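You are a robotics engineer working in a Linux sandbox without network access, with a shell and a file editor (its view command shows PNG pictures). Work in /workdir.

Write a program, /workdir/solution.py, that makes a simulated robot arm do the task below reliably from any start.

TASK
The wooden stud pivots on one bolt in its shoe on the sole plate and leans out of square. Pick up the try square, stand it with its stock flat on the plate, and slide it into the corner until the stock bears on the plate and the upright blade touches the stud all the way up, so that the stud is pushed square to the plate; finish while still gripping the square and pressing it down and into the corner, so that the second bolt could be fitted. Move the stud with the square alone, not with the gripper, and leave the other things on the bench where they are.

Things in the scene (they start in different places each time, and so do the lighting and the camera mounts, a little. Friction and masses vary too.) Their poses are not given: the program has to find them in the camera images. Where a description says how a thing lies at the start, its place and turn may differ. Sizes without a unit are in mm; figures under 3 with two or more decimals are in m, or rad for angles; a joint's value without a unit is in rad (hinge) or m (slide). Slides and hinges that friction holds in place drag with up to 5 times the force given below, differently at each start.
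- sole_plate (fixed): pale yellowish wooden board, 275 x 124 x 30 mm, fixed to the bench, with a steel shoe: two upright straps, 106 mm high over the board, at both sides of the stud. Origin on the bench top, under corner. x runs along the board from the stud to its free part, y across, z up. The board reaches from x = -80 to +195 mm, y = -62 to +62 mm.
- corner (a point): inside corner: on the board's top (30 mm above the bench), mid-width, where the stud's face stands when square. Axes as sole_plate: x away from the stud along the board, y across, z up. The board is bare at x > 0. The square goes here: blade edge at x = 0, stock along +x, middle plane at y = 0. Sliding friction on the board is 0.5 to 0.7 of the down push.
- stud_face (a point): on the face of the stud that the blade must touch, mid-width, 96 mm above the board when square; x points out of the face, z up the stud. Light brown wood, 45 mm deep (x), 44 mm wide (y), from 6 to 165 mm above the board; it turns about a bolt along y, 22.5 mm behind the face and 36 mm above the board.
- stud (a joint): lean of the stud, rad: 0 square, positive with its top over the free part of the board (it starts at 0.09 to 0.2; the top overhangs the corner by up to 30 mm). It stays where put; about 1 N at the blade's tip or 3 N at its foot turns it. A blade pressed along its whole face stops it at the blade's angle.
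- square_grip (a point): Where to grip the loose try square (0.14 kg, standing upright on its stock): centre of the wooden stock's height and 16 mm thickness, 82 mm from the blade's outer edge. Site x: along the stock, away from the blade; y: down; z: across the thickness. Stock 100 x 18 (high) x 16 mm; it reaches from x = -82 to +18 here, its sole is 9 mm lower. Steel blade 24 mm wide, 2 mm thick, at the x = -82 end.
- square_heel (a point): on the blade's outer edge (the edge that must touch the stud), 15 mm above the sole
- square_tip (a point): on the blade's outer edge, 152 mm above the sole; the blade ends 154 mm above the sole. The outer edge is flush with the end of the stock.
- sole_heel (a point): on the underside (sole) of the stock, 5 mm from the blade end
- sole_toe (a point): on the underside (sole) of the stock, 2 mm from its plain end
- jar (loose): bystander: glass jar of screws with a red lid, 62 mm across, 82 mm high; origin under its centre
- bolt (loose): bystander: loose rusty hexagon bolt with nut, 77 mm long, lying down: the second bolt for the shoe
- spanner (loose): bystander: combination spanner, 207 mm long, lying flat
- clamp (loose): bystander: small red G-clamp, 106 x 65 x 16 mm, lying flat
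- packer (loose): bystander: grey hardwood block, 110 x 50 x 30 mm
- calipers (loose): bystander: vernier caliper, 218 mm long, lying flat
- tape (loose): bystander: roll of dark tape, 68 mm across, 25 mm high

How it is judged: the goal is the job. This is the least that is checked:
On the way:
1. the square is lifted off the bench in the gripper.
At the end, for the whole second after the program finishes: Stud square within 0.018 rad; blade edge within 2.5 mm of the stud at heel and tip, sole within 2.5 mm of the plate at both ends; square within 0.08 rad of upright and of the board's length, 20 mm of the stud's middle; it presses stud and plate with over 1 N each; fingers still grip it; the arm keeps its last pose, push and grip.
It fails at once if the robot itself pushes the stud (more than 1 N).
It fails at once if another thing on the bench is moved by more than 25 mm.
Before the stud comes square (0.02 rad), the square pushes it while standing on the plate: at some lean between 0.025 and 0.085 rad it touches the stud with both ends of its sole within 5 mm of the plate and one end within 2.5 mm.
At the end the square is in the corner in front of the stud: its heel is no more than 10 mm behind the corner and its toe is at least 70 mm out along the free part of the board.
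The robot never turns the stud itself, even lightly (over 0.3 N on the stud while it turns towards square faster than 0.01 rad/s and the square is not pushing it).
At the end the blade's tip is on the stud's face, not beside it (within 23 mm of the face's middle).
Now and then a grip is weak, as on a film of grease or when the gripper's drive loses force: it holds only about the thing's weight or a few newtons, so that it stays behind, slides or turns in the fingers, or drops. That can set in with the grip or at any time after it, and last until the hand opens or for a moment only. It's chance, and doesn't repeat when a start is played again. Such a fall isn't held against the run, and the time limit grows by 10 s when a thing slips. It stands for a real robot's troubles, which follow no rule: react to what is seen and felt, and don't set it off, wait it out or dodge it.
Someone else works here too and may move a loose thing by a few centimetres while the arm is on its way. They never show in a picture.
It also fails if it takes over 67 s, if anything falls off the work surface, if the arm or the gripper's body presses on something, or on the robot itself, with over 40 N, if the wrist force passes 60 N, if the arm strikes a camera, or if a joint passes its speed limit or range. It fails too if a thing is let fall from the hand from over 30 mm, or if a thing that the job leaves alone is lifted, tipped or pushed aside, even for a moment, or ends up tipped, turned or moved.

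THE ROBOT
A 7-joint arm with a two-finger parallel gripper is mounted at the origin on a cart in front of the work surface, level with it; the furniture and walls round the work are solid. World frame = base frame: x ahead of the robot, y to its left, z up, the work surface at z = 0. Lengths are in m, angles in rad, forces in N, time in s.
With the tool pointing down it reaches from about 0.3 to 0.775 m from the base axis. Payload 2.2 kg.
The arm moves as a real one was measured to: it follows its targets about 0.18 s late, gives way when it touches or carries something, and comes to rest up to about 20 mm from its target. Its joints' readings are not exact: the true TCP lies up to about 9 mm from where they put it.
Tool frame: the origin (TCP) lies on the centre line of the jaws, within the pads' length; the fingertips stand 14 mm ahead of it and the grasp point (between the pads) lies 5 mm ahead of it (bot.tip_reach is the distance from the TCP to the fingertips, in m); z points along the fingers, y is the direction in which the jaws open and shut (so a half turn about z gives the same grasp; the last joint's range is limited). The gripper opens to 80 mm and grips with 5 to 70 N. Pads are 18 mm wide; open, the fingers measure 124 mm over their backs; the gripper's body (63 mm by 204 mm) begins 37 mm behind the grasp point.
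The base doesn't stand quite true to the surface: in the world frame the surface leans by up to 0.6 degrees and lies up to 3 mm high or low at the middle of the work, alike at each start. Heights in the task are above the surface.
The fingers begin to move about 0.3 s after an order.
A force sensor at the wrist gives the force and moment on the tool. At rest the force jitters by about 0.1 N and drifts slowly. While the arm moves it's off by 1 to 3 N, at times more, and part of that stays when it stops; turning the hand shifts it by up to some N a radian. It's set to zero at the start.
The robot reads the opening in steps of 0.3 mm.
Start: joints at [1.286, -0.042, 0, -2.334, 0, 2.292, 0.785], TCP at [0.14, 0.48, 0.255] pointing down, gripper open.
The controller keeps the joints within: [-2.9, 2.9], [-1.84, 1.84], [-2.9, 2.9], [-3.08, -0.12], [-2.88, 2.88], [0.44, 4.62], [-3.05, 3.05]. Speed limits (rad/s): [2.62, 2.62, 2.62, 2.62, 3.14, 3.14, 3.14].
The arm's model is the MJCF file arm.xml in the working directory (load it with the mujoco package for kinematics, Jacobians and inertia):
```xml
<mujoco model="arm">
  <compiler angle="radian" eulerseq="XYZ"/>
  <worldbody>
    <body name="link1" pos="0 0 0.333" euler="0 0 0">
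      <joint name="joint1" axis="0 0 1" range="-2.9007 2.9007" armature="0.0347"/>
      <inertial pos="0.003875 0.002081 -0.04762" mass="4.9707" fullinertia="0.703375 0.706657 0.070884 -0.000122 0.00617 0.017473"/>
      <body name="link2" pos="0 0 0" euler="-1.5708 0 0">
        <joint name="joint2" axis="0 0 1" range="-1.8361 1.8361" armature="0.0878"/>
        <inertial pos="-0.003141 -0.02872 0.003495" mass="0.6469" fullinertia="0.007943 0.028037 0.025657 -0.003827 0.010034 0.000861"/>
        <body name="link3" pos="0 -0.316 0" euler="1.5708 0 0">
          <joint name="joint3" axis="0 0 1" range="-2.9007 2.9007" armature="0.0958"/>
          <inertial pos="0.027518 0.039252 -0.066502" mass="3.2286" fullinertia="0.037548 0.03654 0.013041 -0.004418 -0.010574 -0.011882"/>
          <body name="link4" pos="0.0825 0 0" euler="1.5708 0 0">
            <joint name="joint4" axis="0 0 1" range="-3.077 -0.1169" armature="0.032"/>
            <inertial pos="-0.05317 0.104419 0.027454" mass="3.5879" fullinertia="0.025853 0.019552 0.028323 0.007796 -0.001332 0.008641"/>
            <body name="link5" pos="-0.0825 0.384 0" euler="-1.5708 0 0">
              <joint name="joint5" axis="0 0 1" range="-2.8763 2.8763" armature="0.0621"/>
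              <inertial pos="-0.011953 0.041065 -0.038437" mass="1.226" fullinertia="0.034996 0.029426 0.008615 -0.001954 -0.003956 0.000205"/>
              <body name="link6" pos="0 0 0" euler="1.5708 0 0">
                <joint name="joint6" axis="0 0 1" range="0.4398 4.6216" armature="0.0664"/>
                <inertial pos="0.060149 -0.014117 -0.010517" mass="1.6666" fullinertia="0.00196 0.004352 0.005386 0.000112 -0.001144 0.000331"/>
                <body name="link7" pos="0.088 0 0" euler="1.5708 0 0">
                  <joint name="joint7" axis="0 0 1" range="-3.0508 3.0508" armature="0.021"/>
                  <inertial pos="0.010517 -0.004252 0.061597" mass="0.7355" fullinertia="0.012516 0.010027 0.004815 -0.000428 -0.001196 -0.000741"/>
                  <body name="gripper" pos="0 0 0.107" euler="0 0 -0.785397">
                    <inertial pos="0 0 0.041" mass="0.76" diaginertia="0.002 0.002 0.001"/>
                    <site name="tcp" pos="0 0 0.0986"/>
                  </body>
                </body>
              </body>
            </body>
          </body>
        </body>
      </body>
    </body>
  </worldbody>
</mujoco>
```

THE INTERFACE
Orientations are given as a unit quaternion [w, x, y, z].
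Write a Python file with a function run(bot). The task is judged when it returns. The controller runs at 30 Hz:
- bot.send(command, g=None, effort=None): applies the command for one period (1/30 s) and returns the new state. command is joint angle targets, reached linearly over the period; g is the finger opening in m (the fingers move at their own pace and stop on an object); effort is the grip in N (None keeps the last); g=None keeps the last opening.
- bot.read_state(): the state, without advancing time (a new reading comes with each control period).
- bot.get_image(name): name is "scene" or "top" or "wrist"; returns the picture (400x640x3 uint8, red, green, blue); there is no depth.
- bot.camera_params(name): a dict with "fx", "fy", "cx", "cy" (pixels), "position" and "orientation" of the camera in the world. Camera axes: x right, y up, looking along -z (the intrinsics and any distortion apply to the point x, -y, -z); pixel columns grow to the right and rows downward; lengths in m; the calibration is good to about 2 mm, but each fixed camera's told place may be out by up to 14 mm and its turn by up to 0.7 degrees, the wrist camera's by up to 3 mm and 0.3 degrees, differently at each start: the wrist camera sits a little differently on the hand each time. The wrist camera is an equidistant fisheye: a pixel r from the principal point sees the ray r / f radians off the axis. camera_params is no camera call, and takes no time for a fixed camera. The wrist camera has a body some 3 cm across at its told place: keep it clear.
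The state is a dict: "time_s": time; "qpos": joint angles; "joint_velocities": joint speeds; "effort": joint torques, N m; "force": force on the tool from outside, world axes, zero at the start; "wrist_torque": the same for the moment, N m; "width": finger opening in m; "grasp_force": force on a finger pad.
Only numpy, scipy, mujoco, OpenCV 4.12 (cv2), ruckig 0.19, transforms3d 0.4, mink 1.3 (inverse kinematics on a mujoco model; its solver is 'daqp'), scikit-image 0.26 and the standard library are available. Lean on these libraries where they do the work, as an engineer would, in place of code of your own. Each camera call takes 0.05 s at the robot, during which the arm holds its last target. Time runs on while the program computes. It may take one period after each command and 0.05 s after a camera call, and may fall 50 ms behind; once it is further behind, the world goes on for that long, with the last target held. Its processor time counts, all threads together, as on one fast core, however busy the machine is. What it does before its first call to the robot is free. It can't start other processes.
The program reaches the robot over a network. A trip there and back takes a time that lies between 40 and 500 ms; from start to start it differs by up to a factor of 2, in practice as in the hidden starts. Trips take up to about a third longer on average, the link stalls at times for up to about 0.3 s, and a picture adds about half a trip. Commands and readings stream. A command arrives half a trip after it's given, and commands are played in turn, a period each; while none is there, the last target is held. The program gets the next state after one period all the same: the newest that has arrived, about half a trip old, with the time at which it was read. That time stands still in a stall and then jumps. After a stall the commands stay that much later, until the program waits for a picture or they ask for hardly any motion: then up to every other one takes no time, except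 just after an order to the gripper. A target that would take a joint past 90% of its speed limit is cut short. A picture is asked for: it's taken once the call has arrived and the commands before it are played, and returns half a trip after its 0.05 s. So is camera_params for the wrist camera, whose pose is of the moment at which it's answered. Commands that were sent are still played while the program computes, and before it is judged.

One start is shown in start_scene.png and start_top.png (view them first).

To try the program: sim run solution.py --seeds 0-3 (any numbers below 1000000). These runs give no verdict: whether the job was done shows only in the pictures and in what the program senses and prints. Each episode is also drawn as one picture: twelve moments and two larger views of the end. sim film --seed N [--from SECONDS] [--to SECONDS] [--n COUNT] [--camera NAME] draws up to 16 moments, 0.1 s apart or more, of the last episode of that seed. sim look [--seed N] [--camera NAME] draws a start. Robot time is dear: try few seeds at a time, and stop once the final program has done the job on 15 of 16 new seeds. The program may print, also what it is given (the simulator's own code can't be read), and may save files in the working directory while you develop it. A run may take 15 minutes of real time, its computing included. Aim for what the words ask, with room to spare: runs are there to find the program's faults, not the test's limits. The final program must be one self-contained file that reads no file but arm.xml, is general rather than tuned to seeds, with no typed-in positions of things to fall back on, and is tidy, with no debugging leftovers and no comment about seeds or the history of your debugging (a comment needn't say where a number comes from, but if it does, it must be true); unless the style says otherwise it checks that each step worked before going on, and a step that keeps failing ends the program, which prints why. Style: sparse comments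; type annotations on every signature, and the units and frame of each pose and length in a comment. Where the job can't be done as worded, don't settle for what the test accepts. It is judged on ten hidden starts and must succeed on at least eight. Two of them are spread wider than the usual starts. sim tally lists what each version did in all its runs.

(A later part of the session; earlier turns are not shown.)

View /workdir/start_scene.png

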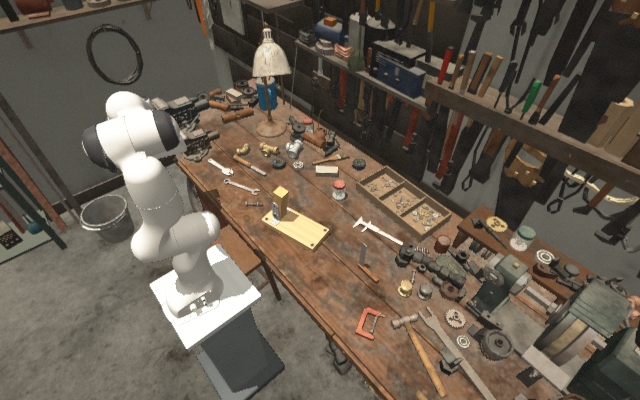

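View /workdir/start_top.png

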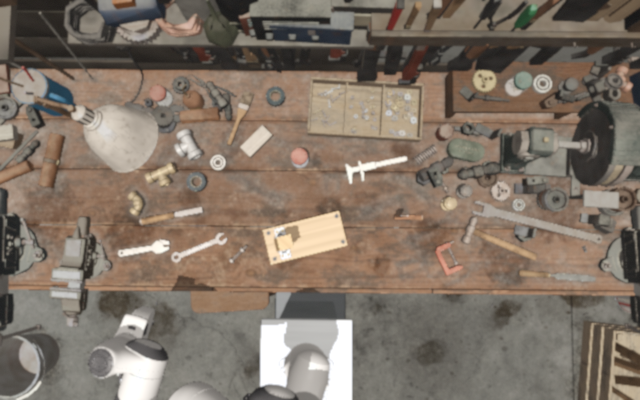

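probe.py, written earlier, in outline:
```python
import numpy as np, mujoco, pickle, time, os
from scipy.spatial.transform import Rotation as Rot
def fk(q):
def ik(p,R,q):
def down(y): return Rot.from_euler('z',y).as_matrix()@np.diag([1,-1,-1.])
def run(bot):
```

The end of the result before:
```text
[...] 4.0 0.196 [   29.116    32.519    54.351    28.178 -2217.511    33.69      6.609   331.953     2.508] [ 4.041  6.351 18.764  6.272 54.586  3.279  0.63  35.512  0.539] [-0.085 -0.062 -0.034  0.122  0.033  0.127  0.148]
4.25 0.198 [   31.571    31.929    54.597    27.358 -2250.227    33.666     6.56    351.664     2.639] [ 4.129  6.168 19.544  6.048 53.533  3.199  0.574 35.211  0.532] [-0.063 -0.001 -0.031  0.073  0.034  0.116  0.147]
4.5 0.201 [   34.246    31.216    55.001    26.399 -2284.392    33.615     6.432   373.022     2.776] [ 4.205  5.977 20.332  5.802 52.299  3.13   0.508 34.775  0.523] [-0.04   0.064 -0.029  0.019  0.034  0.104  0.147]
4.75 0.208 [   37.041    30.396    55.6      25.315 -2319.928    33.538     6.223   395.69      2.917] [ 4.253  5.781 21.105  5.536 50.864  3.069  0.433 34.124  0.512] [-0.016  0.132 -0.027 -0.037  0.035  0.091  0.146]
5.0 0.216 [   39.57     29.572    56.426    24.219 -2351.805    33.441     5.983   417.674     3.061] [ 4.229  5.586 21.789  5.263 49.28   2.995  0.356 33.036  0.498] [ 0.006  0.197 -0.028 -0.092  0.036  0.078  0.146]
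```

```bash
cd /workdir; cat > an.py <<'E'
import pickle,numpy as np,mujoco
from probe import *
np.set_printoptions(precision=3,suppress=True,linewidth=200)
log,sh=pickle.load(open('data/p1.pkl','rb'))
segs=np.cumsum([0,96,75,84,75,108])
Kq=np.diag([40,30,50,25,35,25,10.]);Dq=np.diag([4,6,5,5,3,2,1.])
A=[];b=[]
for i in [0]+list(segs[1:]-1):
    c,s=log[i]
    d.qpos[:]=s['qpos'];d.qvel[:]=0;mujoco.mj_forward(m,d)
    J=np.zeros((6,7)); mujoco.mj_jacBody(m,d,J[:3],J[3:],m.nbody-1)
    e=c-s['qpos']
    print(e,'\n',s['effort']-d.qfrc_bias,'\n',(Kq+J.T@np.diag([400]*3+[15]*3)@J)@e, s['effort']-d.qfrc_bias-(Kq+J.T@np.diag([400]*3+[15]*3)@J)@e)
    if i: A.append(np.c_[Kq@e,J[:3].T@J[:3]@e,J[3:].T@J[3:]@e,np.eye(7)]); b.append(s['effort']-d.qfrc_bias)
A=np.vstack(A);b=np.concatenate(b);x=np.linalg.lstsq(A,b,rcond=None)[0];print(x,np.std(A@x-b))
for a0,a1 in list(zip(segs[:-1],segs[1:]))[:3]:
    C=np.array([c for c,s in log[a0:a1]]); T=np.array([s['time_s'] for c,s in log[a0:a1]])
    t0=np.median(T-np.arange(len(T))/30);print()
    for i in range(a0+6,a1,5):
        s=log[i][1]; k=(s['time_s']-t0)*30-3.75
        c=np.array([np.interp(k,np.arange(len(C)),C[:,j]) for j in range(7)])
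        d.qpos[:]=s['qpos'];d.qvel[:]=0;mujoco.mj_forward(m,d)
        J=np.zeros((6,7)); mujoco.mj_jacBody(m,d,J[:3],J[3:],m.nbody-1)
        e=c-s['qpos']; v=s['joint_velocities']
        print(v,s['effort']-d.qfrc_bias,(Kq+J.T@np.diag([400]*3+[15]*3)@J)@e-(Dq+J.T@np.diag([37]*3+[2]*3)@J)@v)
E
python an.py
```

```text
[-0. -0.  0. -0.  0. -0.  0.] 
 [-0.132 -0.668 -0.139  0.391 -0.004  0.067  0.033] 
 [-0.006  0.    -0.004 -0.001  0.    -0.001  0.001] [-0.126 -0.668 -0.135  0.392 -0.004  0.068  0.032]
[-0.012 -0.033  0.013 -0.012  0.    -0.022  0.02 ] 
 [-0.641 -2.397  0.488  0.154  0.148 -0.711  0.516] 
 [-0.624 -2.579  0.532  0.244  0.148 -0.605  0.478] [-0.017  0.181 -0.043 -0.09   0.    -0.105  0.038]
[-0.014  0.012  0.012  0.031  0.    -0.029 -0.022] 
 [-0.442 -0.228  0.738  2.154 -0.227 -0.514 -0.498] 
 [-0.494 -0.382  0.69   2.222 -0.215 -0.435 -0.525] [ 0.052  0.154  0.047 -0.067 -0.012 -0.079  0.027]
[-0.001  0.011  0.005  0.023 -0.    -0.001  0.022] 
 [ 0.255 -0.575  0.531  2.269  0.239  0.528  0.512] 
 [ 0.204 -0.683  0.464  2.297  0.194  0.579  0.476] [ 0.051  0.109  0.066 -0.028  0.045 -0.051  0.037]
[-0.001 -0.032  0.    -0.014 -0.    -0.018  0.019] 
 [-0.421 -2.679 -0.375  0.352  0.23  -0.444  0.512] 
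 [-0.401 -2.794 -0.361  0.37   0.189 -0.408  0.477] [-0.02   0.115 -0.014 -0.018  0.042 -0.036  0.035]
[-0.012 -0.011  0.005  0.011 -0.    -0.022 -0.026] 
 [-0.941 -2.001 -0.24   1.85  -0.258 -0.228 -0.501] 
 [-0.979 -2.09  -0.266  1.857 -0.218 -0.205 -0.539] [ 0.039  0.089  0.027 -0.007 -0.04  -0.023  0.038]
[  0.936 432.476  16.924   0.014   0.222   0.052  -0.127   0.004  -0.108   0.03 ] 0.02115468666292594

[-0.     0.013 -0.     0.     0.    -0.    -0.   ] [-0.21  -0.237 -0.195  0.067  0.002 -0.031  0.045] [-0.153 -0.322 -0.111  0.184  0.004  0.063  0.017]
[-0.003  0.011 -0.012  0.001  0.001 -0.     0.   ] [-1.631 -0.734 -1.104  0.326  0.051  0.019  0.19 ] [-2.463 -0.904 -1.699  0.433  0.091  0.099  0.26 ]
[-0.193  0.    -0.002  0.001 -0.001  0.     0.001] [-3.109 -1.218 -2.313  0.304  0.071 -0.102  0.354] [-5.35  -1.542 -3.857  0.442  0.18  -0.042  0.56 ]
[-0.431 -0.001 -0.005 -0.002 -0.    -0.     0.001] [-3.41  -2.306 -2.581  0.413  0.077 -0.275  0.435] [-6.933 -2.77  -4.988  0.584  0.216 -0.218  0.764]
[-0.679 -0.022 -0.008 -0.    -0.     0.001  0.004] [-3.227 -3.588 -2.458  0.293  0.07  -0.635  0.563] [-8.075 -4.162 -5.734  0.434  0.27  -0.621  1.013]
[-0.866 -0.094 -0.01  -0.013 -0.    -0.074  0.031] [-2.779 -3.764 -2.039 -0.278  0.068 -0.856  0.614] [-8.427 -4.394 -5.838 -0.144  0.277 -0.847  1.146]
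[-0.983 -0.158 -0.01  -0.054 -0.    -0.101  0.053] [-2.057 -3.448 -1.381 -0.474  0.034 -0.85   0.613] [-8.003 -4.089 -5.348 -0.382  0.237 -0.861  1.177]
[-1.009 -0.181 -0.008 -0.08  -0.001 -0.097  0.067] [-1.245 -3.145 -0.642 -0.492  0.023 -0.846  0.596] [-6.939 -3.78  -4.391 -0.414  0.2   -0.855  1.147]
[-0.943 -0.18  -0.004 -0.088 -0.    -0.086  0.077] [-0.502 -2.906  0.025 -0.382  0.032 -0.818  0.569] [-5.455 -3.471 -3.188 -0.348  0.162 -0.83   1.056]
[-0.796 -0.164 -0.001 -0.089 -0.001 -0.071  0.079] [ 0.079 -2.659  0.565 -0.223  0.036 -0.792  0.553] [-3.732 -3.133 -1.859 -0.164  0.144 -0.769  0.918]
[-0.588 -0.134  0.002 -0.075  0.    -0.051  0.073] [ 0.44  -2.397  0.923 -0.073  0.063 -0.771  0.521] [-2.055 -2.746 -0.616 -0.046  0.131 -0.718  0.758]
[-0.364 -0.093  0.001 -0.057  0.    -0.03   0.062] [ 0.481 -2.232  1.087  0.038  0.107 -0.738  0.508] [-0.787 -2.502  0.338  0.101  0.133 -0.663  0.615]
[-0.147 -0.047  0.001 -0.032 -0.    -0.009  0.051] [ 0.181 -2.192  1.001  0.105  0.129 -0.735  0.503] [-0.108 -2.384  0.866  0.175  0.14  -0.637  0.499]
[-0.006 -0.011  0.    -0.011  0.     0.     0.04 ] [-0.538 -2.308  0.575  0.147  0.129 -0.724  0.515] [-0.547 -2.473  0.587  0.22   0.142 -0.622  0.474]
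[-0.    -0.     0.001 -0.002 -0.    -0.     0.009] [-0.634 -2.413  0.5    0.183  0.147 -0.709  0.509] [-0.625 -2.575  0.525  0.249  0.146 -0.604  0.474]
[-0.     0.    -0.     0.     0.    -0.     0.001] [-0.636 -2.391  0.495  0.158  0.153 -0.7    0.512] [-0.618 -2.58   0.537  0.243  0.146 -0.605  0.477]
[ 0.  0. -0. -0. -0.  0.  0.] [-0.645 -2.404  0.498  0.171  0.146 -0.701  0.515] [-0.629 -2.586  0.529  0.253  0.151 -0.603  0.479]
[-0.     0.     0.     0.001  0.     0.    -0.001] [-0.637 -2.395  0.492  0.166  0.155 -0.705  0.515] [-0.627 -2.569  0.527  0.222  0.147 -0.612  0.479]

[ 0.  0. -0. -0.  0. -0. -0.] [-0.794 -2.392  0.392  0.174  0.144 -0.702  0.493] [-0.856 -2.572  0.375  0.279  0.136 -0.597  0.459]
[-0.05   0.     0.001  0.    -0.001  0.     0.   ] [-2.026 -2.251 -0.443  0.438 -0.011 -0.641  0.197] [-2.676 -2.385 -0.846  0.594 -0.038 -0.534  0.102]
[-0.236  0.     0.001  0.001  0.    -0.001 -0.103] [-2.853 -1.862 -1.003  1.149 -0.354 -0.494 -0.619] [-4.131 -1.947 -1.743  1.375 -0.412 -0.369 -0.771]
[-0.507 -0.     0.001  0.005 -0.001  0.    -0.477] [-2.76  -1.096 -1.091  2.35  -0.332 -0.256 -0.577] [-4.591 -1.116 -2.126  2.625 -0.413 -0.126 -0.761]
[-0.658  0.032  0.001  0.076 -0.001 -0.    -0.644] [-1.849  0.279 -0.559  2.186 -0.306 -0.354 -0.542] [-3.92   0.267 -1.704  2.476 -0.395 -0.241 -0.73 ]
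[-0.67   0.116  0.     0.132 -0.     0.001 -0.661] [-1.056  0.332 -0.02   1.891 -0.296 -0.44  -0.505] [-2.968  0.261 -1.06   2.206 -0.357 -0.321 -0.682]
[-0.556  0.141  0.001  0.135  0.001 -0.    -0.547] [-0.154 -0.244  0.695  1.932 -0.251 -0.45  -0.486] [-1.536 -0.331 -0.056  2.177 -0.295 -0.337 -0.608]
[-0.364  0.103  0.     0.096 -0.     0.    -0.358] [ 0.502 -0.498  1.294  2.01  -0.213 -0.466 -0.458] [-0.255 -0.627  0.884  2.183 -0.229 -0.371 -0.54 ]
[-0.123  0.042  0.     0.042 -0.    -0.    -0.124] [ 0.473 -0.47   1.422  2.064 -0.2   -0.505 -0.472] [ 0.301 -0.601  1.325  2.149 -0.192 -0.421 -0.5  ]
[-0.     0.002  0.007  0.005 -0.     0.    -0.   ] [-0.392 -0.259  0.804  2.136 -0.231 -0.52  -0.494] [-0.453 -0.389  0.749  2.198 -0.213 -0.441 -0.527]
[ 0.     0.     0.003  0.    -0.    -0.001  0.   ] [-0.46  -0.245  0.718  2.144 -0.234 -0.526 -0.486] [-0.512 -0.383  0.665  2.221 -0.214 -0.433 -0.522]
[ 0. -0. -0.  0.  0. -0.  0.] [-0.435 -0.237  0.738  2.157 -0.222 -0.52  -0.493] [-0.488 -0.377  0.699  2.213 -0.217 -0.436 -0.527]
[ 0.    -0.001 -0.     0.    -0.    -0.    -0.   ] [-0.439 -0.248  0.739  2.151 -0.228 -0.518 -0.501] [-0.493 -0.373  0.695  2.216 -0.215 -0.436 -0.525]
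[ 0.001  0.     0.     0.    -0.    -0.    -0.001] [-0.444 -0.249  0.736  2.144 -0.229 -0.517 -0.492] [-0.509 -0.383  0.676  2.222 -0.213 -0.434 -0.52 ]

[ 0.001  0.    -0.    -0.     0.     0.    -0.   ] [-0.467 -0.221  0.713  2.147 -0.211 -0.518 -0.452] [-0.541 -0.352  0.646  2.223 -0.185 -0.427 -0.441]
[-0.     0.004 -0.001  0.001  0.     0.     0.   ] [-0.852  0.094  0.313  2.124  0.075 -0.444  0.367] [-1.     0.053  0.151  2.189  0.183 -0.332  0.588]
[-0.001  0.046 -0.     0.024 -0.    -0.001  0.469] [-0.635  0.431  0.418  2.067  0.161 -0.166  0.69 ] [-0.864  0.482  0.179  2.143  0.336 -0.02   1.146]
[-0.001  0.111  0.005  0.06   0.    -0.001  0.957] [-0.031  0.528  0.826  2.044  0.127  0.357  0.703] [-0.345  0.679  0.482  2.118  0.376  0.521  1.383]
[ 0.     0.177  0.026  0.074 -0.     0.095  1.358] [0.413 0.54  0.785 1.936 0.107 0.412 0.681] [0.012 0.735 0.371 2.016 0.396 0.599 1.513]
[ 0.03   0.224  0.009  0.086 -0.     0.129  1.595] [0.459 0.192 0.722 2.047 0.075 0.408 0.64 ] [0.109 0.381 0.342 2.147 0.374 0.609 1.499]
[ 0.041  0.232  0.004  0.095 -0.     0.128  1.623] [ 0.328 -0.194  0.646  2.151  0.057  0.444  0.573] [0.005 0.002 0.268 2.233 0.324 0.616 1.36 ]
[ 0.035  0.209  0.001  0.09  -0.     0.106  1.424] [ 0.302 -0.573  0.614  2.247  0.045  0.482  0.492] [ 0.031 -0.45   0.316  2.328  0.245  0.631  1.082]
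[ 0.023  0.163 -0.     0.075  0.     0.076  1.08 ] [ 0.316 -0.827  0.628  2.334  0.066  0.534  0.429] [ 0.119 -0.794  0.409  2.395  0.178  0.631  0.795]
[ 0.011  0.096 -0.001  0.05   0.     0.037  0.61 ] [ 0.316 -0.991  0.621  2.388  0.104  0.553  0.41 ] [ 0.223 -1.037  0.511  2.43   0.126  0.626  0.51 ]
[ 0.001  0.036 -0.     0.024 -0.     0.008  0.236] [ 0.353 -0.906  0.622  2.361  0.165  0.576  0.427] [ 0.291 -1.006  0.554  2.422  0.131  0.621  0.397]
[ 0.    -0.    -0.     0.004 -0.     0.001  0.048] [ 0.276 -0.611  0.553  2.281  0.218  0.55   0.49 ] [ 0.228 -0.704  0.491  2.326  0.181  0.586  0.455]
[ 0.     0.     0.     0.002 -0.    -0.001  0.01 ] [ 0.251 -0.563  0.53   2.242  0.232  0.521  0.507] [ 0.204 -0.678  0.463  2.281  0.193  0.577  0.471]
[ 0.     0.    -0.    -0.    -0.     0.     0.002] [ 0.254 -0.577  0.526  2.264  0.238  0.529  0.507] [ 0.199 -0.687  0.461  2.3    0.194  0.579  0.474]
[-0.     0.    -0.     0.    -0.    -0.     0.001] [ 0.249 -0.582  0.527  2.255  0.231  0.537  0.506] [ 0.21  -0.688  0.471  2.298  0.194  0.58   0.473]
[-0.  0.  0.  0. -0. -0. -0.] [ 0.25  -0.576  0.525  2.255  0.23   0.528  0.511] [ 0.207 -0.688  0.466  2.299  0.195  0.581  0.476]
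```

```bash
cd /workdir; cat > an.py <<'E'
import pickle,numpy as np,mujoco,cv2
from probe import *
np.set_printoptions(precision=3,suppress=True,linewidth=200)
log,sh=pickle.load(open('data/p1.pkl','rb'))
T=np.array([s['time_s'] for c,s in log]);V=np.array([s['joint_velocities'] for c,s in log])
ok=np.r_[True,np.diff(T)>0]; log=[l for l,o in zip(log,ok) if o];T=T[ok];V=V[ok]
Acc=np.gradient(V,T,axis=0)
for j in range(7):
    A=[];b=[]
    for (c,s),a in zip(log,Acc):
        v=s['joint_velocities']
        if abs(v[j])<0.015: continue
        d.qpos[:]=s['qpos'];d.qvel[:]=v;mujoco.mj_forward(m,d); Ma=np.zeros(7); mujoco.mj_mulM(m,d,Ma,a)
        A.append([np.sign(v[j]),v[j],1,Ma[j]]); b.append(s['effort'][j]-d.qfrc_bias[j])
    if len(A)>5:
        A=np.array(A);x=np.linalg.lstsq(A,b,rcond=None)[0];print(j+1,len(b),x,np.std(A@x-b))
T=[]
for k,i,x,y in [(0,4,500,140),(1,4,320,70),(1,5,190,165),(2,4,300,160),(2,5,320,180),(1,7,350,270)]:
    im=pickle.load(open(f'data/p{k}.pkl','rb'))[1][i][1][y-65:y+65,x-90:x+90]
    L=np.log(cv2.GaussianBlur(im.astype('f4'),(0,0),.8)+4)
    f=lambda a,l,h:cv2.cvtColor(np.clip((a-l)/(h-l)*255,0,255).astype('u1'),cv2.COLOR_GRAY2BGR)
    T.append(np.hstack([im[...,::-1],f(L[...,0]-L[...,2],0,1),f(L[...,0]-L[...,1],0,.5),f(2*L[...,1]-L[...,0]-L[...,2],-.2,.2)]))
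cv2.imwrite('m.png',cv2.resize(np.vstack(T),None,fx=2,fy=2))
E
python an.py
```

View /workdir/m.png

```text
1 219 [ 0.707  0.522 -0.35   1.088] 0.0625840058601505
2 144 [ 1.236  0.453 -1.456  1.195] 0.11843671232509223
3 7 [0.285 2.798 0.285 1.53 ] 0.005220620152956333
4 132 [ 1.023 -0.492  1.19   1.071] 0.08736850805300353
6 77 [ 0.546  0.558 -0.119  0.788] 0.0778588787010358
7 248 [0.527 0.01  0.011 1.897] 0.034760749212904236
```

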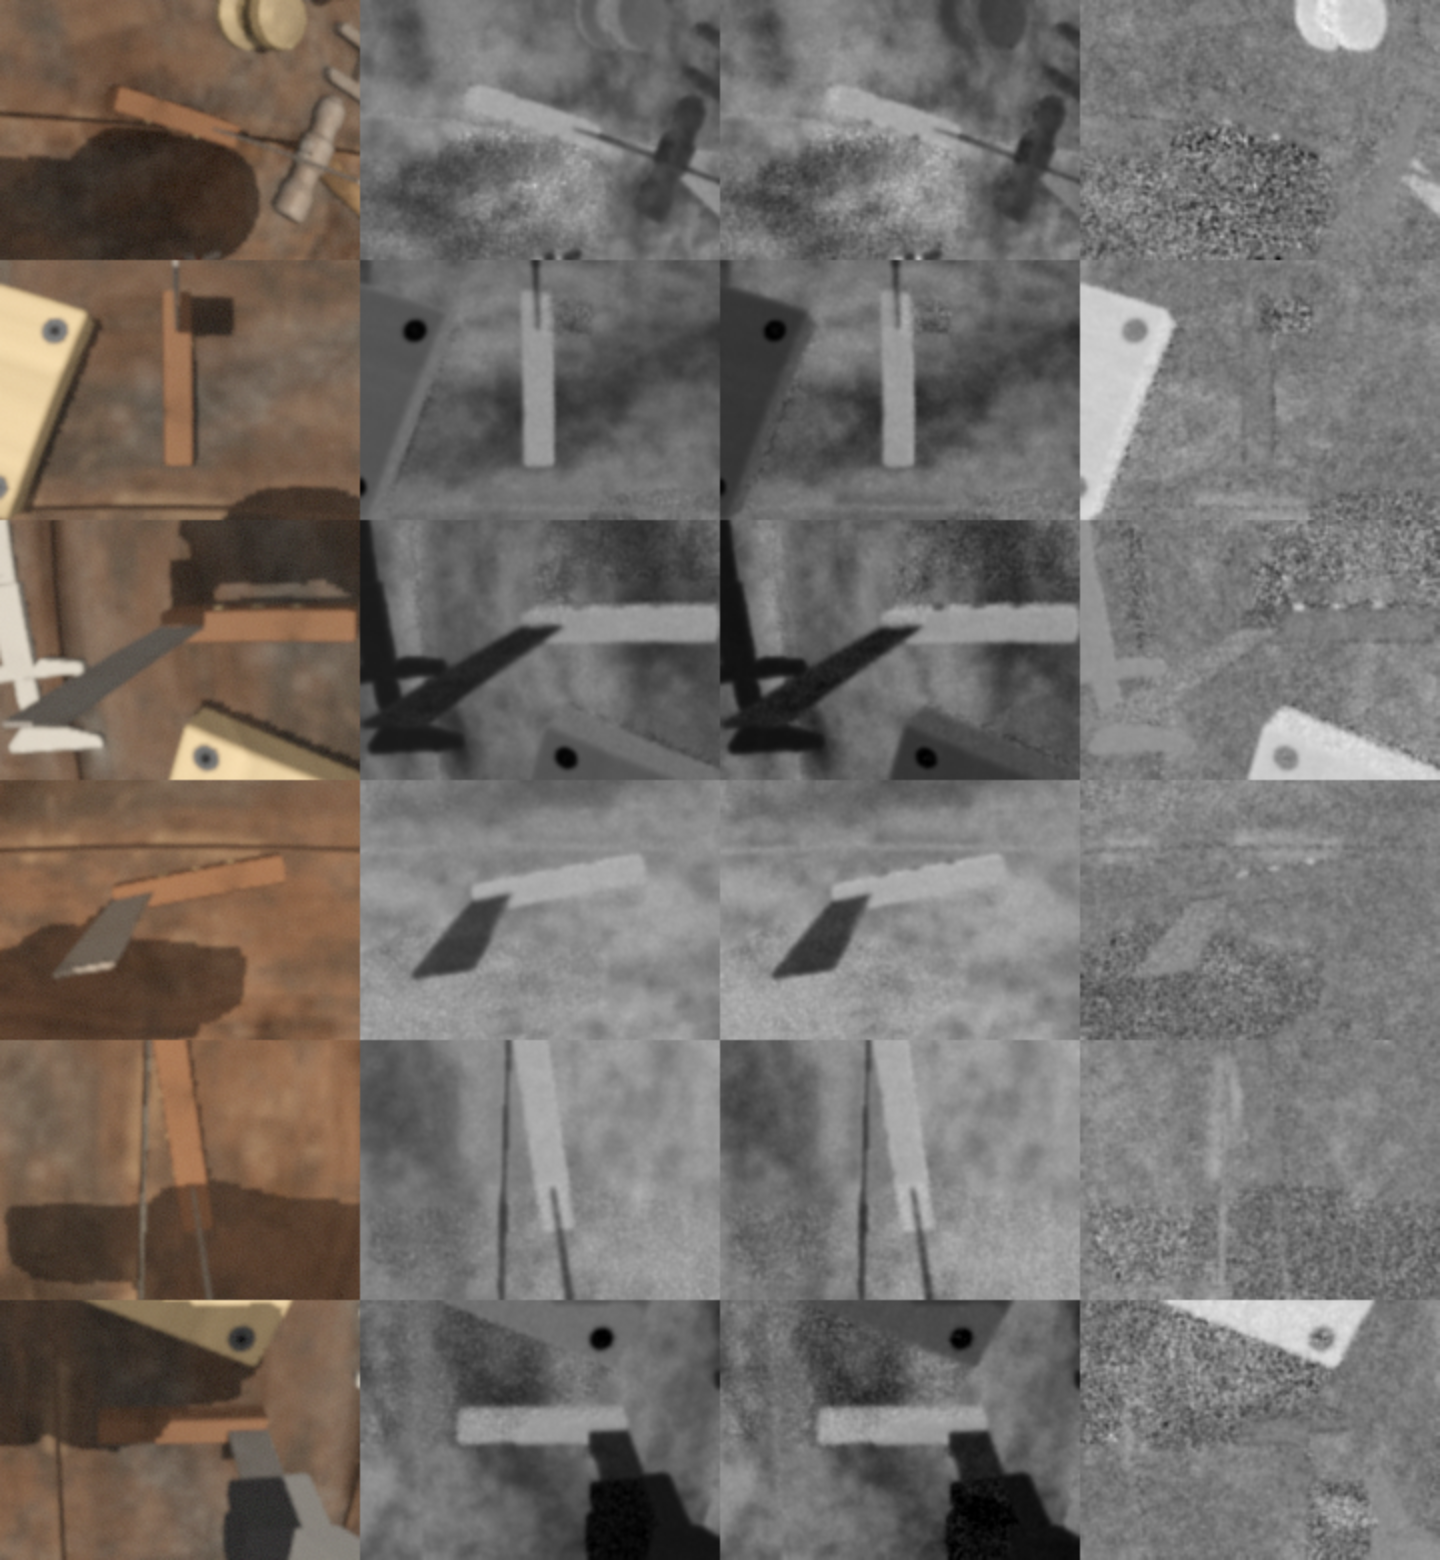

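```bash
cd /workdir; cat > an.py <<'E'
from probe import *
np.set_printoptions(precision=2,suppress=True,linewidth=200)
for r,z in [(.36,.05),(.42,.05),(.5,.05),(.6,.05),(.42,.2),(.55,.2),(.65,.2)]:
  print(r,z)
  q=np.array([0,.2,0,-2.4,0,2.5,2.5])
  for q3 in (0,.3,.6,.9,1.2):
    q[0]-=q3-q[2];q[2]=q3; q=ik(np.array([r,0,z]),down(-2.0),q); print('  ',q)
E
python an.py
```

```text
0.36 0.05
   [-0.    0.2   0.   -2.82 -0.    3.02  2.79]
   [-0.41  0.22  0.3  -2.8  -0.45  3.    3.11]
   [-0.79  0.27  0.6  -2.76 -0.81  2.93  3.37]
   [-1.15  0.4   0.9  -2.72 -1.11  2.79  3.58]
   [-1.51  0.78  1.2  -2.68 -1.44  2.42  3.74]
0.42 0.05
   [-0.    0.29  0.   -2.64 -0.    2.92  2.79]
   [-0.38  0.31  0.3  -2.62 -0.38  2.9   3.07]
   [-0.74  0.38  0.6  -2.59 -0.74  2.83  3.32]
   [-1.09  0.53  0.9  -2.55 -1.06  2.67  3.54]
   [-1.42  0.94  1.2  -2.51 -1.42  2.28  3.7 ]
0.5 0.05
   [-0.    0.42  0.   -2.38 -0.    2.79  2.79]
   [-0.35  0.44  0.3  -2.36 -0.35  2.77  3.04]
   [-0.69  0.53  0.6  -2.33 -0.7   2.68  3.28]
   [-1.    0.71  0.9  -2.29 -1.03  2.51  3.48]
   [-1.27  1.1   1.2  -2.26 -1.4   2.14  3.63]
0.6 0.05
   [-0.    0.6   0.   -2.01 -0.    2.61  2.79]
   [-0.31  0.63  0.3  -2.   -0.34  2.59  3.01]
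   [-0.6   0.73  0.6  -1.97 -0.67  2.49  3.22]
   [-0.86  0.92  0.9  -1.93 -1.01  2.32  3.4 ]
   [-1.07  1.25  1.2  -1.9  -1.36  2.01  3.51]
0.42 0.2
   [-0.   -0.16  0.   -2.64 -0.    2.48  2.79]
   [-0.29 -0.17  0.3  -2.64  0.08  2.48  2.73]
   [-0.58 -0.19  0.6  -2.64  0.17  2.47  2.66]
   [-0.87 -0.25  0.9  -2.63  0.31  2.45  2.56]
   [-1.15 -0.4   1.2  -2.61  0.55  2.38  2.38]
0.55 0.2
   [-0.    0.18  0.   -2.2  -0.    2.39  2.79]
   [-0.3   0.19  0.3  -2.2  -0.08  2.38  2.84]
   [-0.59  0.22  0.6  -2.2  -0.18  2.38  2.91]
   [-0.88  0.29  0.9  -2.19 -0.33  2.35  3.01]
   [-1.16  0.48  1.2  -2.17 -0.6   2.26  3.2 ]
0.65 0.2
   [-0.    0.45  0.   -1.8  -0.    2.25  2.79]
   [-0.27  0.47  0.3  -1.8  -0.17  2.24  2.89]
   [-0.53  0.53  0.6  -1.79 -0.36  2.21  3.01]
   [-0.77  0.66  0.9  -1.77 -0.6   2.13  3.15]
   [-0.95  0.9   1.2  -1.74 -0.91  1.97  3.3 ]
```

```bash
cd /workdir; cat > core.py <<'E'
"""Square a leaning stud with a try square.

Lengths are in m, angles in rad, forces in N, moments in N m. A pose is a 4x4 matrix that maps
its own frame into the world (robot base) frame, unless a comment names another frame.
Square frame: origin at the sole's blade end, x along the stock to the toe, z up the blade.
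Board frame: origin at the corner, x along the free part of the board, z up.
"""
import itertools
from collections import deque
from typing import Any, Callable

import cv2
import mujoco
import numpy as np
from scipy.spatial.transform import Rotation

Array = np.ndarray
DT = 1 / 30

# Boxes: lower and upper corner, m, in the frame of their object.
STOCK = np.array([[0, -0.008, 0], [0.100, 0.008, 0.018]])
BLADE = np.array([[0, -0.001, 0.018], [0.024, 0.001, 0.154]])
BOARD = np.array([[-0.080, -0.062, -0.030], [0.195, 0.062, 0]])
PALM = np.array([[-0.034, -0.102, -0.100], [0.034, 0.102, -0.030]])  # tool frame
BOARD_TOP = 0.030  # m above the bench

# Joint impedance and friction, checked against logged torques.
JOINT_K = np.diag([40.0, 30, 50, 25, 35, 25, 10])
JOINT_D = np.diag([4.0, 6, 5, 5, 3, 2, 1])
FLANGE_K = np.diag([400.0] * 3 + [15.0] * 3)
FLANGE_D = np.diag([37.0] * 3 + [2.0] * 3)
FRICTION = np.array([0.5, 1.1, 0.5, 1.0, 0.4, 0.52, 0.48])  # N m
SAG = 2.7  # N, weight at the flange that the controller does not hold up
Q_MIN = np.array([-2.85, -1.8, -2.85, -3.05, -2.83, 0.5, -2.97])
Q_MAX = np.array([2.85, 1.8, 2.85, -0.17, 2.83, 4.55, 2.97])


class StepFailed(Exception):
    """A step did not work; the message says why."""


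def pose(xyz: Any = (0, 0, 0), rotvec: Any = (0, 0, 0)) -> Array:
    out = np.eye(4)
    out[:3, :3] = Rotation.from_rotvec(rotvec).as_matrix()
    out[:3, 3] = xyz
    return out


def level(place: Array) -> Array:
    """Pose of a level frame from its place: (x, y, z, yaw) in the world."""
    return pose(place[:3], (0, 0, place[3]))


def shifted(place: Array, dx: float = 0, dy: float = 0, dz: float = 0) -> Array:
    """A place moved along its own axes, m."""
    return np.r_[level(place)[:3] @ (dx, dy, dz, 1), place[3]]


def wrap(angle: float, centre: float = 0.0) -> float:
    return (angle - centre + np.pi) % (2 * np.pi) - np.pi + centre


def ease(u: float) -> float:
    u = min(max(u, 0.0), 1.0)
    return u**3 * (10 - 15 * u + 6 * u * u)


# ---------------------------------------------------------------- vision

class View:
    """A picture with its camera's pose (x right, y down, z ahead) and shadow-free colour maps."""

    def __init__(self, image: Array, params: dict, camera: Array, fisheye: bool) -> None:
        self.camera, self.fisheye = camera, fisheye
        self.focal = np.float32([params["fx"], params["fy"]])
        self.centre = np.float32([params["cx"], params["cy"]])
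        self.rgb = cv2.GaussianBlur(image.astype(np.float32), (0, 0), 1.0)
        red, green, blue = cv2.split(np.log(self.rgb + 4))
        self.warm = red - 0.5 * (green + blue)
        self.yellow = 2 * green - red - blue

    def hide(self, boxes: list[Array], frame: Array) -> None:
        """Blank out the pixels that show boxes (m) given in the frame with this pose."""
        height, width = self.warm.shape
        grid = np.stack(np.meshgrid(np.arange(1.5, width, 4), np.arange(1.5, height, 4)), -1)
        off = (grid - self.centre) / self.focal
        angle = np.linalg.norm(off, axis=-1, keepdims=True)
        camera = np.linalg.inv(frame) @ self.camera
        rays = np.dstack([off * np.sinc(angle / np.pi), np.cos(angle)]) @ camera[:3, :3].T
        hit = np.zeros(rays.shape[:2], np.uint8)
        for box in boxes:
            near, far = (box[0] - camera[:3, 3]) / rays, (box[1] - camera[:3, 3]) / rays
            entry = np.minimum(near, far).max(-1)
            hit |= (entry > 0) & (entry < np.maximum(near, far).min(-1))
        hidden = cv2.resize(hit, (width, height), interpolation=cv2.INTER_NEAREST) > 0
        self.warm[hidden] = self.yellow[hidden] = np.nan

    def pixels(self, points: Array) -> Array:
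        """Pixels of points given in the camera frame, m."""
        if self.fisheye:
            radius = np.hypot(points[..., 0], points[..., 1]) + 1e-9
            scale = np.arctan2(radius, points[..., 2]) / radius
        else:
            scale = 1 / points[..., 2]
        return (points[..., :2] * scale[..., None] * self.focal + self.centre).astype(np.float32)

    def sample(self, channel: Array, points: Array) -> Array:
        """Values at a 2-D array of points (camera frame, m); NaN where not seen."""
        return cv2.remap(channel, self.pixels(points), None, cv2.INTER_LINEAR,
                         borderMode=cv2.BORDER_CONSTANT, borderValue=np.nan)

    def rectify(self, channel: Array, points: Array) -> Array:
        """Values at a 2-D array of world points, m."""
        return self.sample(channel, (points - self.camera[:3, 3]) @ self.camera[:3, :3])


def plane_grid(centre: Any, half: Any, z: float, step: float) -> Array:
    """World points (m) on a level rectangle; columns run along x, rows along y."""
    xs, ys = (np.arange(c - h, c + h, step) for c, h in zip(centre, half))
    return np.dstack([*np.meshgrid(xs, ys), np.full((len(ys), len(xs)), z)])


def find_bars(chart: Array, grid: Array, box: Array, count: int) -> list[Array]:
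    """Places of the box, both ways round, at the bars that best stand out from both flanks."""
    step = grid[0, 1, 0] - grid[0, 0, 0]
    length, width = (int((box[1, k] - box[0, k]) / step) - 1 | 1 for k in (0, 1))
    flank = min(width, 7)
    gap = (width + flank) // 2 + 2
    rows, cols = chart.shape
    side = int(np.hypot(rows, cols))
    chart = np.nan_to_num(chart, nan=float(np.nanmedian(chart)))
    best, best_yaw = np.full(chart.shape, -np.inf), np.zeros(chart.shape)
    for yaw in np.arange(0, np.pi, np.pi / 30):
        turn = cv2.getRotationMatrix2D((cols / 2, rows / 2), np.degrees(yaw), 1)
        turn[:, 2] += (side - cols) / 2, (side - rows) / 2
        turned = cv2.warpAffine(chart, turn, (side, side), borderMode=cv2.BORDER_REPLICATE)
        half = (length // 3) | 1
        beside = cv2.blur(turned, (half, flank))
        rise = cv2.blur(turned, (half, width)) - np.maximum(np.roll(beside, gap, 0), np.roll(beside, -gap, 0))
        thirds = np.array([np.roll(rise, k * half, 1) for k in (-1, 0, 1)])
        score = cv2.warpAffine(thirds.mean(0) + thirds.min(0), turn, (cols, rows),
                               flags=cv2.INTER_LINEAR | cv2.WARP_INVERSE_MAP)
        best_yaw[score > best] = yaw
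        best = np.maximum(best, score)
    places = []
    for _ in range(count):
        row, col = np.unravel_index(best.argmax(), best.shape)
        for yaw in best_yaw[row, col], best_yaw[row, col] - np.pi:
            places.append(shifted(np.r_[grid[row, col], yaw], -box[:, 0].mean(), 0, -box[1, 2]))
        cv2.circle(best, (int(col), int(row)), length // 4, -np.inf, -1)
    return places


def edge_samples(box: Array, spacing: float) -> tuple[Array, Array, Array]:
    """Points along a box's edges (m), the edges' directions, and the sums of their faces' normals."""
    points, directions, corners = [], [], []
    for axis in range(3):
        count = round((box[1, axis] - box[0, axis]) / spacing)
        for signs, k in itertools.product(itertools.product((-1, 1), repeat=2), range(count)):
            corner = np.insert(signs, axis, 0)
            point = box.mean(0) + corner * (box[1] - box[0]) / 2
            point[axis] = box[0, axis] + (k + 0.5) / count * (box[1, axis] - box[0, axis])
            points.append(point), directions.append(np.eye(3)[axis]), corners.append(corner)
    return np.float32(points), np.float32(directions), np.float32(corners)


class Outline:
    """Scores poses of a box by the colour step across its silhouette."""

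    def __init__(self, box: Array, spacing: float, channel: str, step: float) -> None:
        self.middle, self.channel, self.step = np.float32(box.mean(0)), channel, step
        self.points, self.directions, self.corners = edge_samples(box, spacing)

    def contrast(self, view: View, poses: Array, blur: float) -> tuple[Array, Array]:
        """Per pose, the summed contrast (each -1..1) blur pixels to either side, and the samples seen."""
        to_camera = (np.linalg.inv(view.camera) @ poses).astype(np.float32)
        turn, origin = to_camera[:, :3, :3], to_camera[:, None, :3, 3]
        rays = self.points + origin @ turn
        facing = np.sign(rays * self.corners).sum(-1)
        which, sample = np.nonzero(facing == 0)
        rays = rays[which, sample]
        normal = np.cross(self.directions[sample], rays)
        normal /= np.linalg.norm(normal, axis=-1, keepdims=True) + 1e-9
        depth = ((self.points[sample] - self.middle) * normal).sum(-1, keepdims=True)
        reach = np.linalg.norm(rays, axis=-1, keepdims=True) * blur / view.focal[0]
        normal *= np.sign(depth)
        pairs = np.stack([rays - normal * np.minimum(reach, abs(depth)), rays + normal * reach], 1)
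        pairs = pairs @ turn[which].transpose(0, 2, 1)
        channel = getattr(view, self.channel)
        values = np.vstack([view.sample(channel, pairs[k:k + 30000]) for k in range(0, len(pairs), 30000)])
        rise = (values[:, 0] - values[:, 1]) / self.step
        seen = np.isfinite(rise)
        rise = rise[seen] / (1 + abs(rise[seen]))
        return np.bincount(which[seen], rise, len(poses)), np.bincount(which[seen], None, len(poses))


SQUARE_OUTLINES = [Outline(STOCK, 0.006, "warm", 0.08), Outline(BLADE, 0.012, "warm", -0.15)]
BOARD_OUTLINES = [Outline(BOARD, 0.010, "yellow", 0.08)]


def match(outlines: list[Outline], views: list[View], poses: Array, blur: float) -> Array:
    """Mean silhouette contrast, -1..1, per outline and pose."""
    scores = []
    for outline in outlines:
        total, seen = np.sum([outline.contrast(view, poses, blur) for view in views], 0)
        scores.append(total / (seen + 6))
    return np.array(scores)


def levels(places: Array) -> Array:
    """Poses of many places (x, y, z, yaw)."""
    out = np.tile(np.eye(4), (len(places), 1, 1))
    out[:, :3, :3] = Rotation.from_euler("z", places[:, 3:]).as_matrix()
    out[:, :3, 3] = places[:, :3]
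    return out


def climb(outlines: list[Outline], views: list[View], places: Array, size: float, blur: float,
          rounds: int, free_z: bool = False) -> tuple[Array, Array]:
    """Hill-climb each place in steps of size (m); returns places and scores, best first."""
    pivot, lever = outlines[0].middle[0], outlines[0].points[:, 0].max() / 2
    moves = size * np.array(list(itertools.product(
        (0, -1, 1), (0, -1, 1), (0, -1, 1) if free_z else (0,), (0, -1 / lever, 1 / lever))))
    moves[:, 1] -= moves[:, 3] * pivot
    places = np.array(places)
    for _ in range(rounds):
        steps = (levels(places)[:, None, :3, :3] @ moves[:, :3, None])[..., 0]
        tries = places[:, None] + np.dstack([steps, np.tile(moves[:, 3], (len(places), 1))])
        scores = match(outlines, views, levels(tries.reshape(-1, 4)), blur).mean(0).reshape(len(places), -1)
        pick = scores.argmax(1)
        places = tries[np.arange(len(places)), pick]
        if not pick.any():
            break
    order = np.argsort(-scores.max(1))
    return places[order], scores.max(1)[order]


def find_square(views: list[View], centre: Any, half: Any, z: float, count: int) -> tuple[Array, float]:
    """Place and score of the standing square, searched on a world rectangle of a surface at z, m."""
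    grid = plane_grid(centre, half, z + STOCK[1, 2], 0.003)
    charts = np.ma.masked_invalid([view.rectify(view.warm, grid) for view in views])
    places = find_bars(charts.mean(0).filled(np.nan).astype(np.float32), grid, STOCK, count)
    pixel = np.linalg.norm(views[-1].camera[:3, 3] - np.r_[centre, z]) / views[-1].focal[0]  # m
    places, _ = climb(SQUARE_OUTLINES, views, places, 0.003, 0.005 / pixel, 4)
    places, _ = climb(SQUARE_OUTLINES, views, places[:4], 0.0015, 0.0025 / pixel + 0.5, 4)
    places, _ = climb(SQUARE_OUTLINES, views, places[:1], 0.0005, 2.0, 6)
    return places[0], float(match(SQUARE_OUTLINES, views, levels(places), 2.0).min())


def spot_board(top: View) -> Array:
    """Rough place of the board in the overhead picture, either way round."""
    grid = plane_grid((0.53, 0), (0.32, 0.6), BOARD_TOP, 0.005)
    pale = top.rgb[..., 1] * (1 + 4 * np.clip(top.yellow, -0.1, 0.1)) - 0.5 * top.rgb[..., 2]
    return find_bars(top.rectify(pale, grid), grid, BOARD, 1)[0]


def fit_board(views: list[View], rough: Array) -> tuple[Array, float]:
    """Place and score of the board frame; the shoe and stud tell its two ends apart."""
    places = [shifted(rough, dx, dy) for dx in (-0.02, 0, 0.02) for dy in (-0.02, 0, 0.02)]
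    places, _ = climb(BOARD_OUTLINES, views, places, 0.006, 9.0, 4)
    places, _ = climb(BOARD_OUTLINES, views, places[:2], 0.002, 4.0, 5)
    places, scores = climb(BOARD_OUTLINES, views, places[:1], 0.0007, 2.0, 8, free_z=True)
    ends = [places[0], shifted(places[0], BOARD[:, 0].sum()) - (0, 0, 0, np.pi)]
    patch = plane_grid((-0.02, 0), (0.03, 0.05), 0, 0.003)
    mottle = [np.nanstd([view.rectify(view.warm, patch @ level(end)[:3, :3].T + end[:3]) for view in views])
              for end in ends]
    return ends[int(np.argmax(mottle))], float(scores[0])
E
cat > off.py <<'E'
from core import *
import pickle,time
from probe import fk
np.set_printoptions(precision=4,suppress=True,linewidth=200)
def cam(c):
    T=np.eye(4);T[:3,:3]=Rotation.from_quat(c['orientation'],scalar_first=True).as_matrix()@np.diag([1,-1,-1]);T[:3,3]=c['position'];return T
def mk(sh):
    n,im,c,s=sh; v=View(im,c,cam(c),n=='wrist'); v.im=im
    if n=='wrist':
        T=np.eye(4);T[:3,3],T[:3,:3]=fk(s['qpos']); w=s['width']/2
        f=np.array([[-.012,w-.002,-.035],[.012,w+.024,.015]]); g=f*[1,-1,1]
        v.hide([PALM,f,g],T)
    return v
def draw(v,items):
    im=np.ascontiguousarray(v.im[...,::-1]).copy(); im[np.isnan(v.warm)]//=2
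    for box,T in items:
        P=edge_samples(box,.006)[0]; C=np.linalg.inv(v.camera)@T
        for u in v.pixels(P@C[:3,:3].T+C[:3,3]):
            if 0<=u[0]<639 and 0<=u[1]<399: im[int(u[1]+.5),int(u[0]+.5)]=(255,255,0)
    return im
if __name__=='__main__':
  out=[]
  for k in range(3):
    sh=pickle.load(open(f'data/p{k}.pkl','rb'))[1]
    t=time.process_time();V=[mk(s) for s in sh];t1=time.process_time()
    r=spot_board(V[0]);t2=time.process_time();b,sb=fit_board(V[3:5],r);t3=time.process_time()
    s,ss=find_square(V[3:5],(.52,-.1),(.24,.5),0,10);t4=time.process_time()
    print(r,b,sb,s,ss,np.diff([t,t1,t2,t3,t4]))
    out.append(np.hstack([draw(V[i],[(BOARD,level(b)),(STOCK,level(s)),(BLADE,level(s))]) for i in (4,5)]))
  cv2.imwrite('m.png',np.vstack(out))
E
OMP_NUM_THREADS=1 python off.py
```

View /workdir/m.png

```text
[ 0.5522 -0.0197  0.03    1.2566] [ 0.592   0.0682  0.0342 -1.9414] 0.34162840732516575 [0.7086 0.1351 0.     1.6308] 0.23200009356845508 [0.0751 0.0307 0.1046 0.2023]
[ 0.5666 -0.0575  0.03    1.1519] [ 0.612   0.0328  0.0335 -1.9835] 0.3534000775576537 [ 0.6028 -0.2207  0.     -3.1416] 0.3708887536389132 [0.09   0.0299 0.1053 0.1963]
[0.5528 0.1453 0.03   1.885 ] [ 0.5398  0.2427  0.0356 -1.2361] 0.5237030931976989 [ 0.4485 -0.1544  0.     -1.3908] 0.2640347834581471 [0.0582 0.0303 0.1244 0.2069]
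```

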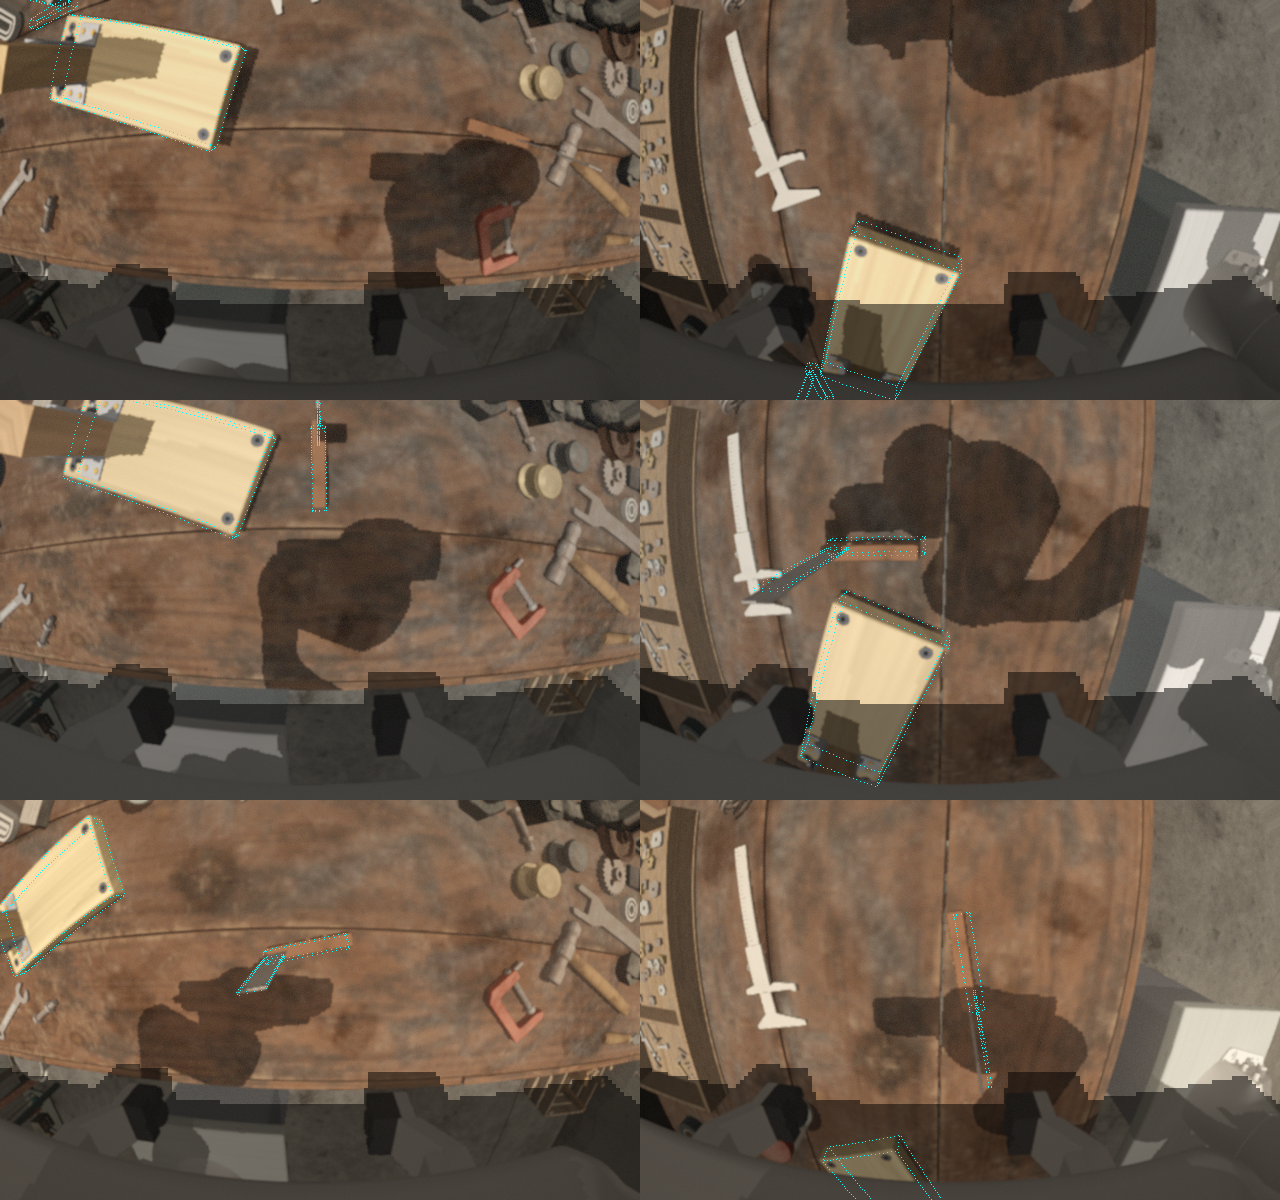

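```bash
cd /workdir; python - <<'E'
s=open('core.py').read()
s=s.replace("[[-0.034, -0.102, -0.100], [0.034, 0.102, -0.030]])  # tool frame","[[-0.016, -0.102, -0.045], [0.016, 0.102, -0.032]])  # tool frame")
a=s.index("def match(");b=s.index("def levels")
s=s[:a]+'''def match(outlines: list[Outline], view: View, poses: Array, blur: float) -> Array:
    """Mean silhouette contrast, -1..1, per outline and pose; unseen stretches count a little against."""
    scores = []
    for outline in outlines:
        total, seen = outline.contrast(view, poses, blur)
        scores.append(total / (seen + 8))
    return np.array(scores)


'''+s[b:]
a=s.index("def find_square(");b=s.index("def spot_board")
s=s[:a]+'''def find_square(view: View, centre: Any, half: Any, z: float, count: int) -> tuple[Array, float]:
    """Place and score of the standing square, searched on a world rectangle of a surface at z, m."""
    grid = plane_grid(centre, half, z + STOCK[1, 2], 0.003)
    places = find_bars(view.rectify(view.warm, grid), grid, STOCK, count)
    pixel = (view.camera[2, 3] - z) / view.focal[0]  # m
    places, _ = climb(SQUARE_OUTLINES, view, places, 0.003, 0.004 / pixel, 5)
    places, _ = climb(SQUARE_OUTLINES, view, places[:6], 0.0015, 0.002 / pixel + 0.5, 5)
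    places, _ = climb(SQUARE_OUTLINES, view, places[:3], 0.0007, 2.0, 8, free_z=True)
    scores = match(SQUARE_OUTLINES, view, levels(places), 2.0)
    return places[0], float(np.sqrt(np.maximum(scores[:, 0], 0).prod()))


'''+s[b:]
s=s.replace("views: list[View]","view: View").replace(", views,",", view,").replace("np.nanstd([view.rectify(view.warm, patch @ level(end)[:3, :3].T + end[:3]) for view in views])\n              for","np.nanstd(view.rectify(view.warm, patch @ level(end)[:3, :3].T + end[:3])) for")
s=s.replace('''    for _ in range(count):
        row, col''','''    best[unseen] = -np.inf
    for _ in range(count):
        row, col''').replace("    chart = np.nan_to_num(","    unseen = np.isnan(chart)\n    chart = np.nan_to_num(")
open('core.py','w').write(s)
s=open('off.py').read()
s=s[:s.index("  out=[]")]+'''  out=[]
  for k in range(3):
    sh=pickle.load(open(f'data/p{k}.pkl','rb'))[1]
    V=[mk(s) for s in sh]; r=spot_board(V[0])
    for v in V[3:]:
        t=time.process_time();b,sb=fit_board(v,r)
        s,ss=find_square(v,(.52,-.1),(.24,.5),0,10)
        print(k,b,round(sb,2),s,round(ss,2),match(SQUARE_OUTLINES,v,levels(s[None]),2.).T,round(time.process_time()-t,2))
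'''
open('off.py','w').write(s)
E
OMP_NUM_THREADS=1 python off.py
```

```text
0 [ 0.5847  0.0719  0.0356 -1.926 ] 0.5 [ 0.3714 -0.4556 -0.0007 -3.1122] 0.21 [[0.4661 0.0932]] 0.29
0 [ 0.5914  0.0672  0.0356 -1.926 ] 0.53 [ 0.4713 -0.5047  0.0014  1.3634] 0.34 [[0.4251 0.2737]] 0.27
0 [ 0.5925  0.0725  0.0356 -1.9321] 0.55 [ 0.6357 -0.0247  0.0007  1.1679] 0.14 [[0.3673 0.0533]] 0.28
0 [ 0.5865  0.0768  0.0356 -1.9332] 0.46 [0.4483 0.2611 0.0007 2.005 ] 0.23 [[0.3101 0.1703]] 0.29
0 [ 0.5916  0.0676  0.0356 -1.9332] 0.53 [ 0.7217 -0.1903  0.0056 -1.5561] 0.12 [[0.2954 0.0481]] 0.27
1 [ 0.6107  0.0334  0.0356 -1.9897] 0.49 [ 0.6021 -0.222  -0.0014 -3.1429] 0.42 [[0.4851 0.3589]] 0.27
1 [ 0.6157  0.0299  0.0356 -1.9835] 0.47 [ 0.6075 -0.2205  0.0014 -3.1276] 0.41 [[0.5305 0.3114]] 0.27
1 [ 0.616   0.0351  0.0356 -1.9753] 0.49 [ 0.6109 -0.2148 -0.0049  3.1289] 0.4 [[0.4901 0.3253]] 0.28
1 [ 0.6145  0.0404  0.0356 -1.9897] 0.42 [ 0.6003  0.0936 -0.0056  0.7478] 0.1 [[0.2961 0.0334]] 0.29
1 [ 0.6157  0.0294  0.0356 -1.9897] 0.46 [ 0.6073 -0.2233  0.0007 -3.1269] 0.27 [[0.5126 0.1468]] 0.25
2 [ 0.5388  0.244   0.0356 -1.2423] 0.5 [ 0.4455 -0.1583  0.0007 -1.3908] 0.38 [[0.3558 0.4128]] 0.26
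2 [ 0.5433  0.2426  0.0349 -1.2361] 0.58 [ 0.4525 -0.1577  0.0056 -1.4061] 0.39 [[0.3632 0.4191]] 0.29
2 [ 0.5469  0.2453  0.0321 -1.2371] 0.49 [ 0.4549 -0.1556  0.0007 -1.3761] 0.4 [[0.433  0.3622]] 0.23
2 [ 0.5427  0.2464  0.0356 -1.2433] 0.53 [ 0.691  -0.0201 -0.0014 -1.6308] 0.15 [[0.2949 0.0749]] 0.28
2 [ 0.5408  0.2391  0.0356 -1.2433] 0.41 [ 0.4484 -0.1621  0.0042 -1.3908] 0.38 [[0.3429 0.4212]] 0.26
numpy/lib/_nanfunctions_impl.py:2015: RuntimeWarning: Degrees of freedom <= 0 for slice.
  var = nanvar(a, axis=axis, dtype=dtype, out=out, ddof=ddof,
```

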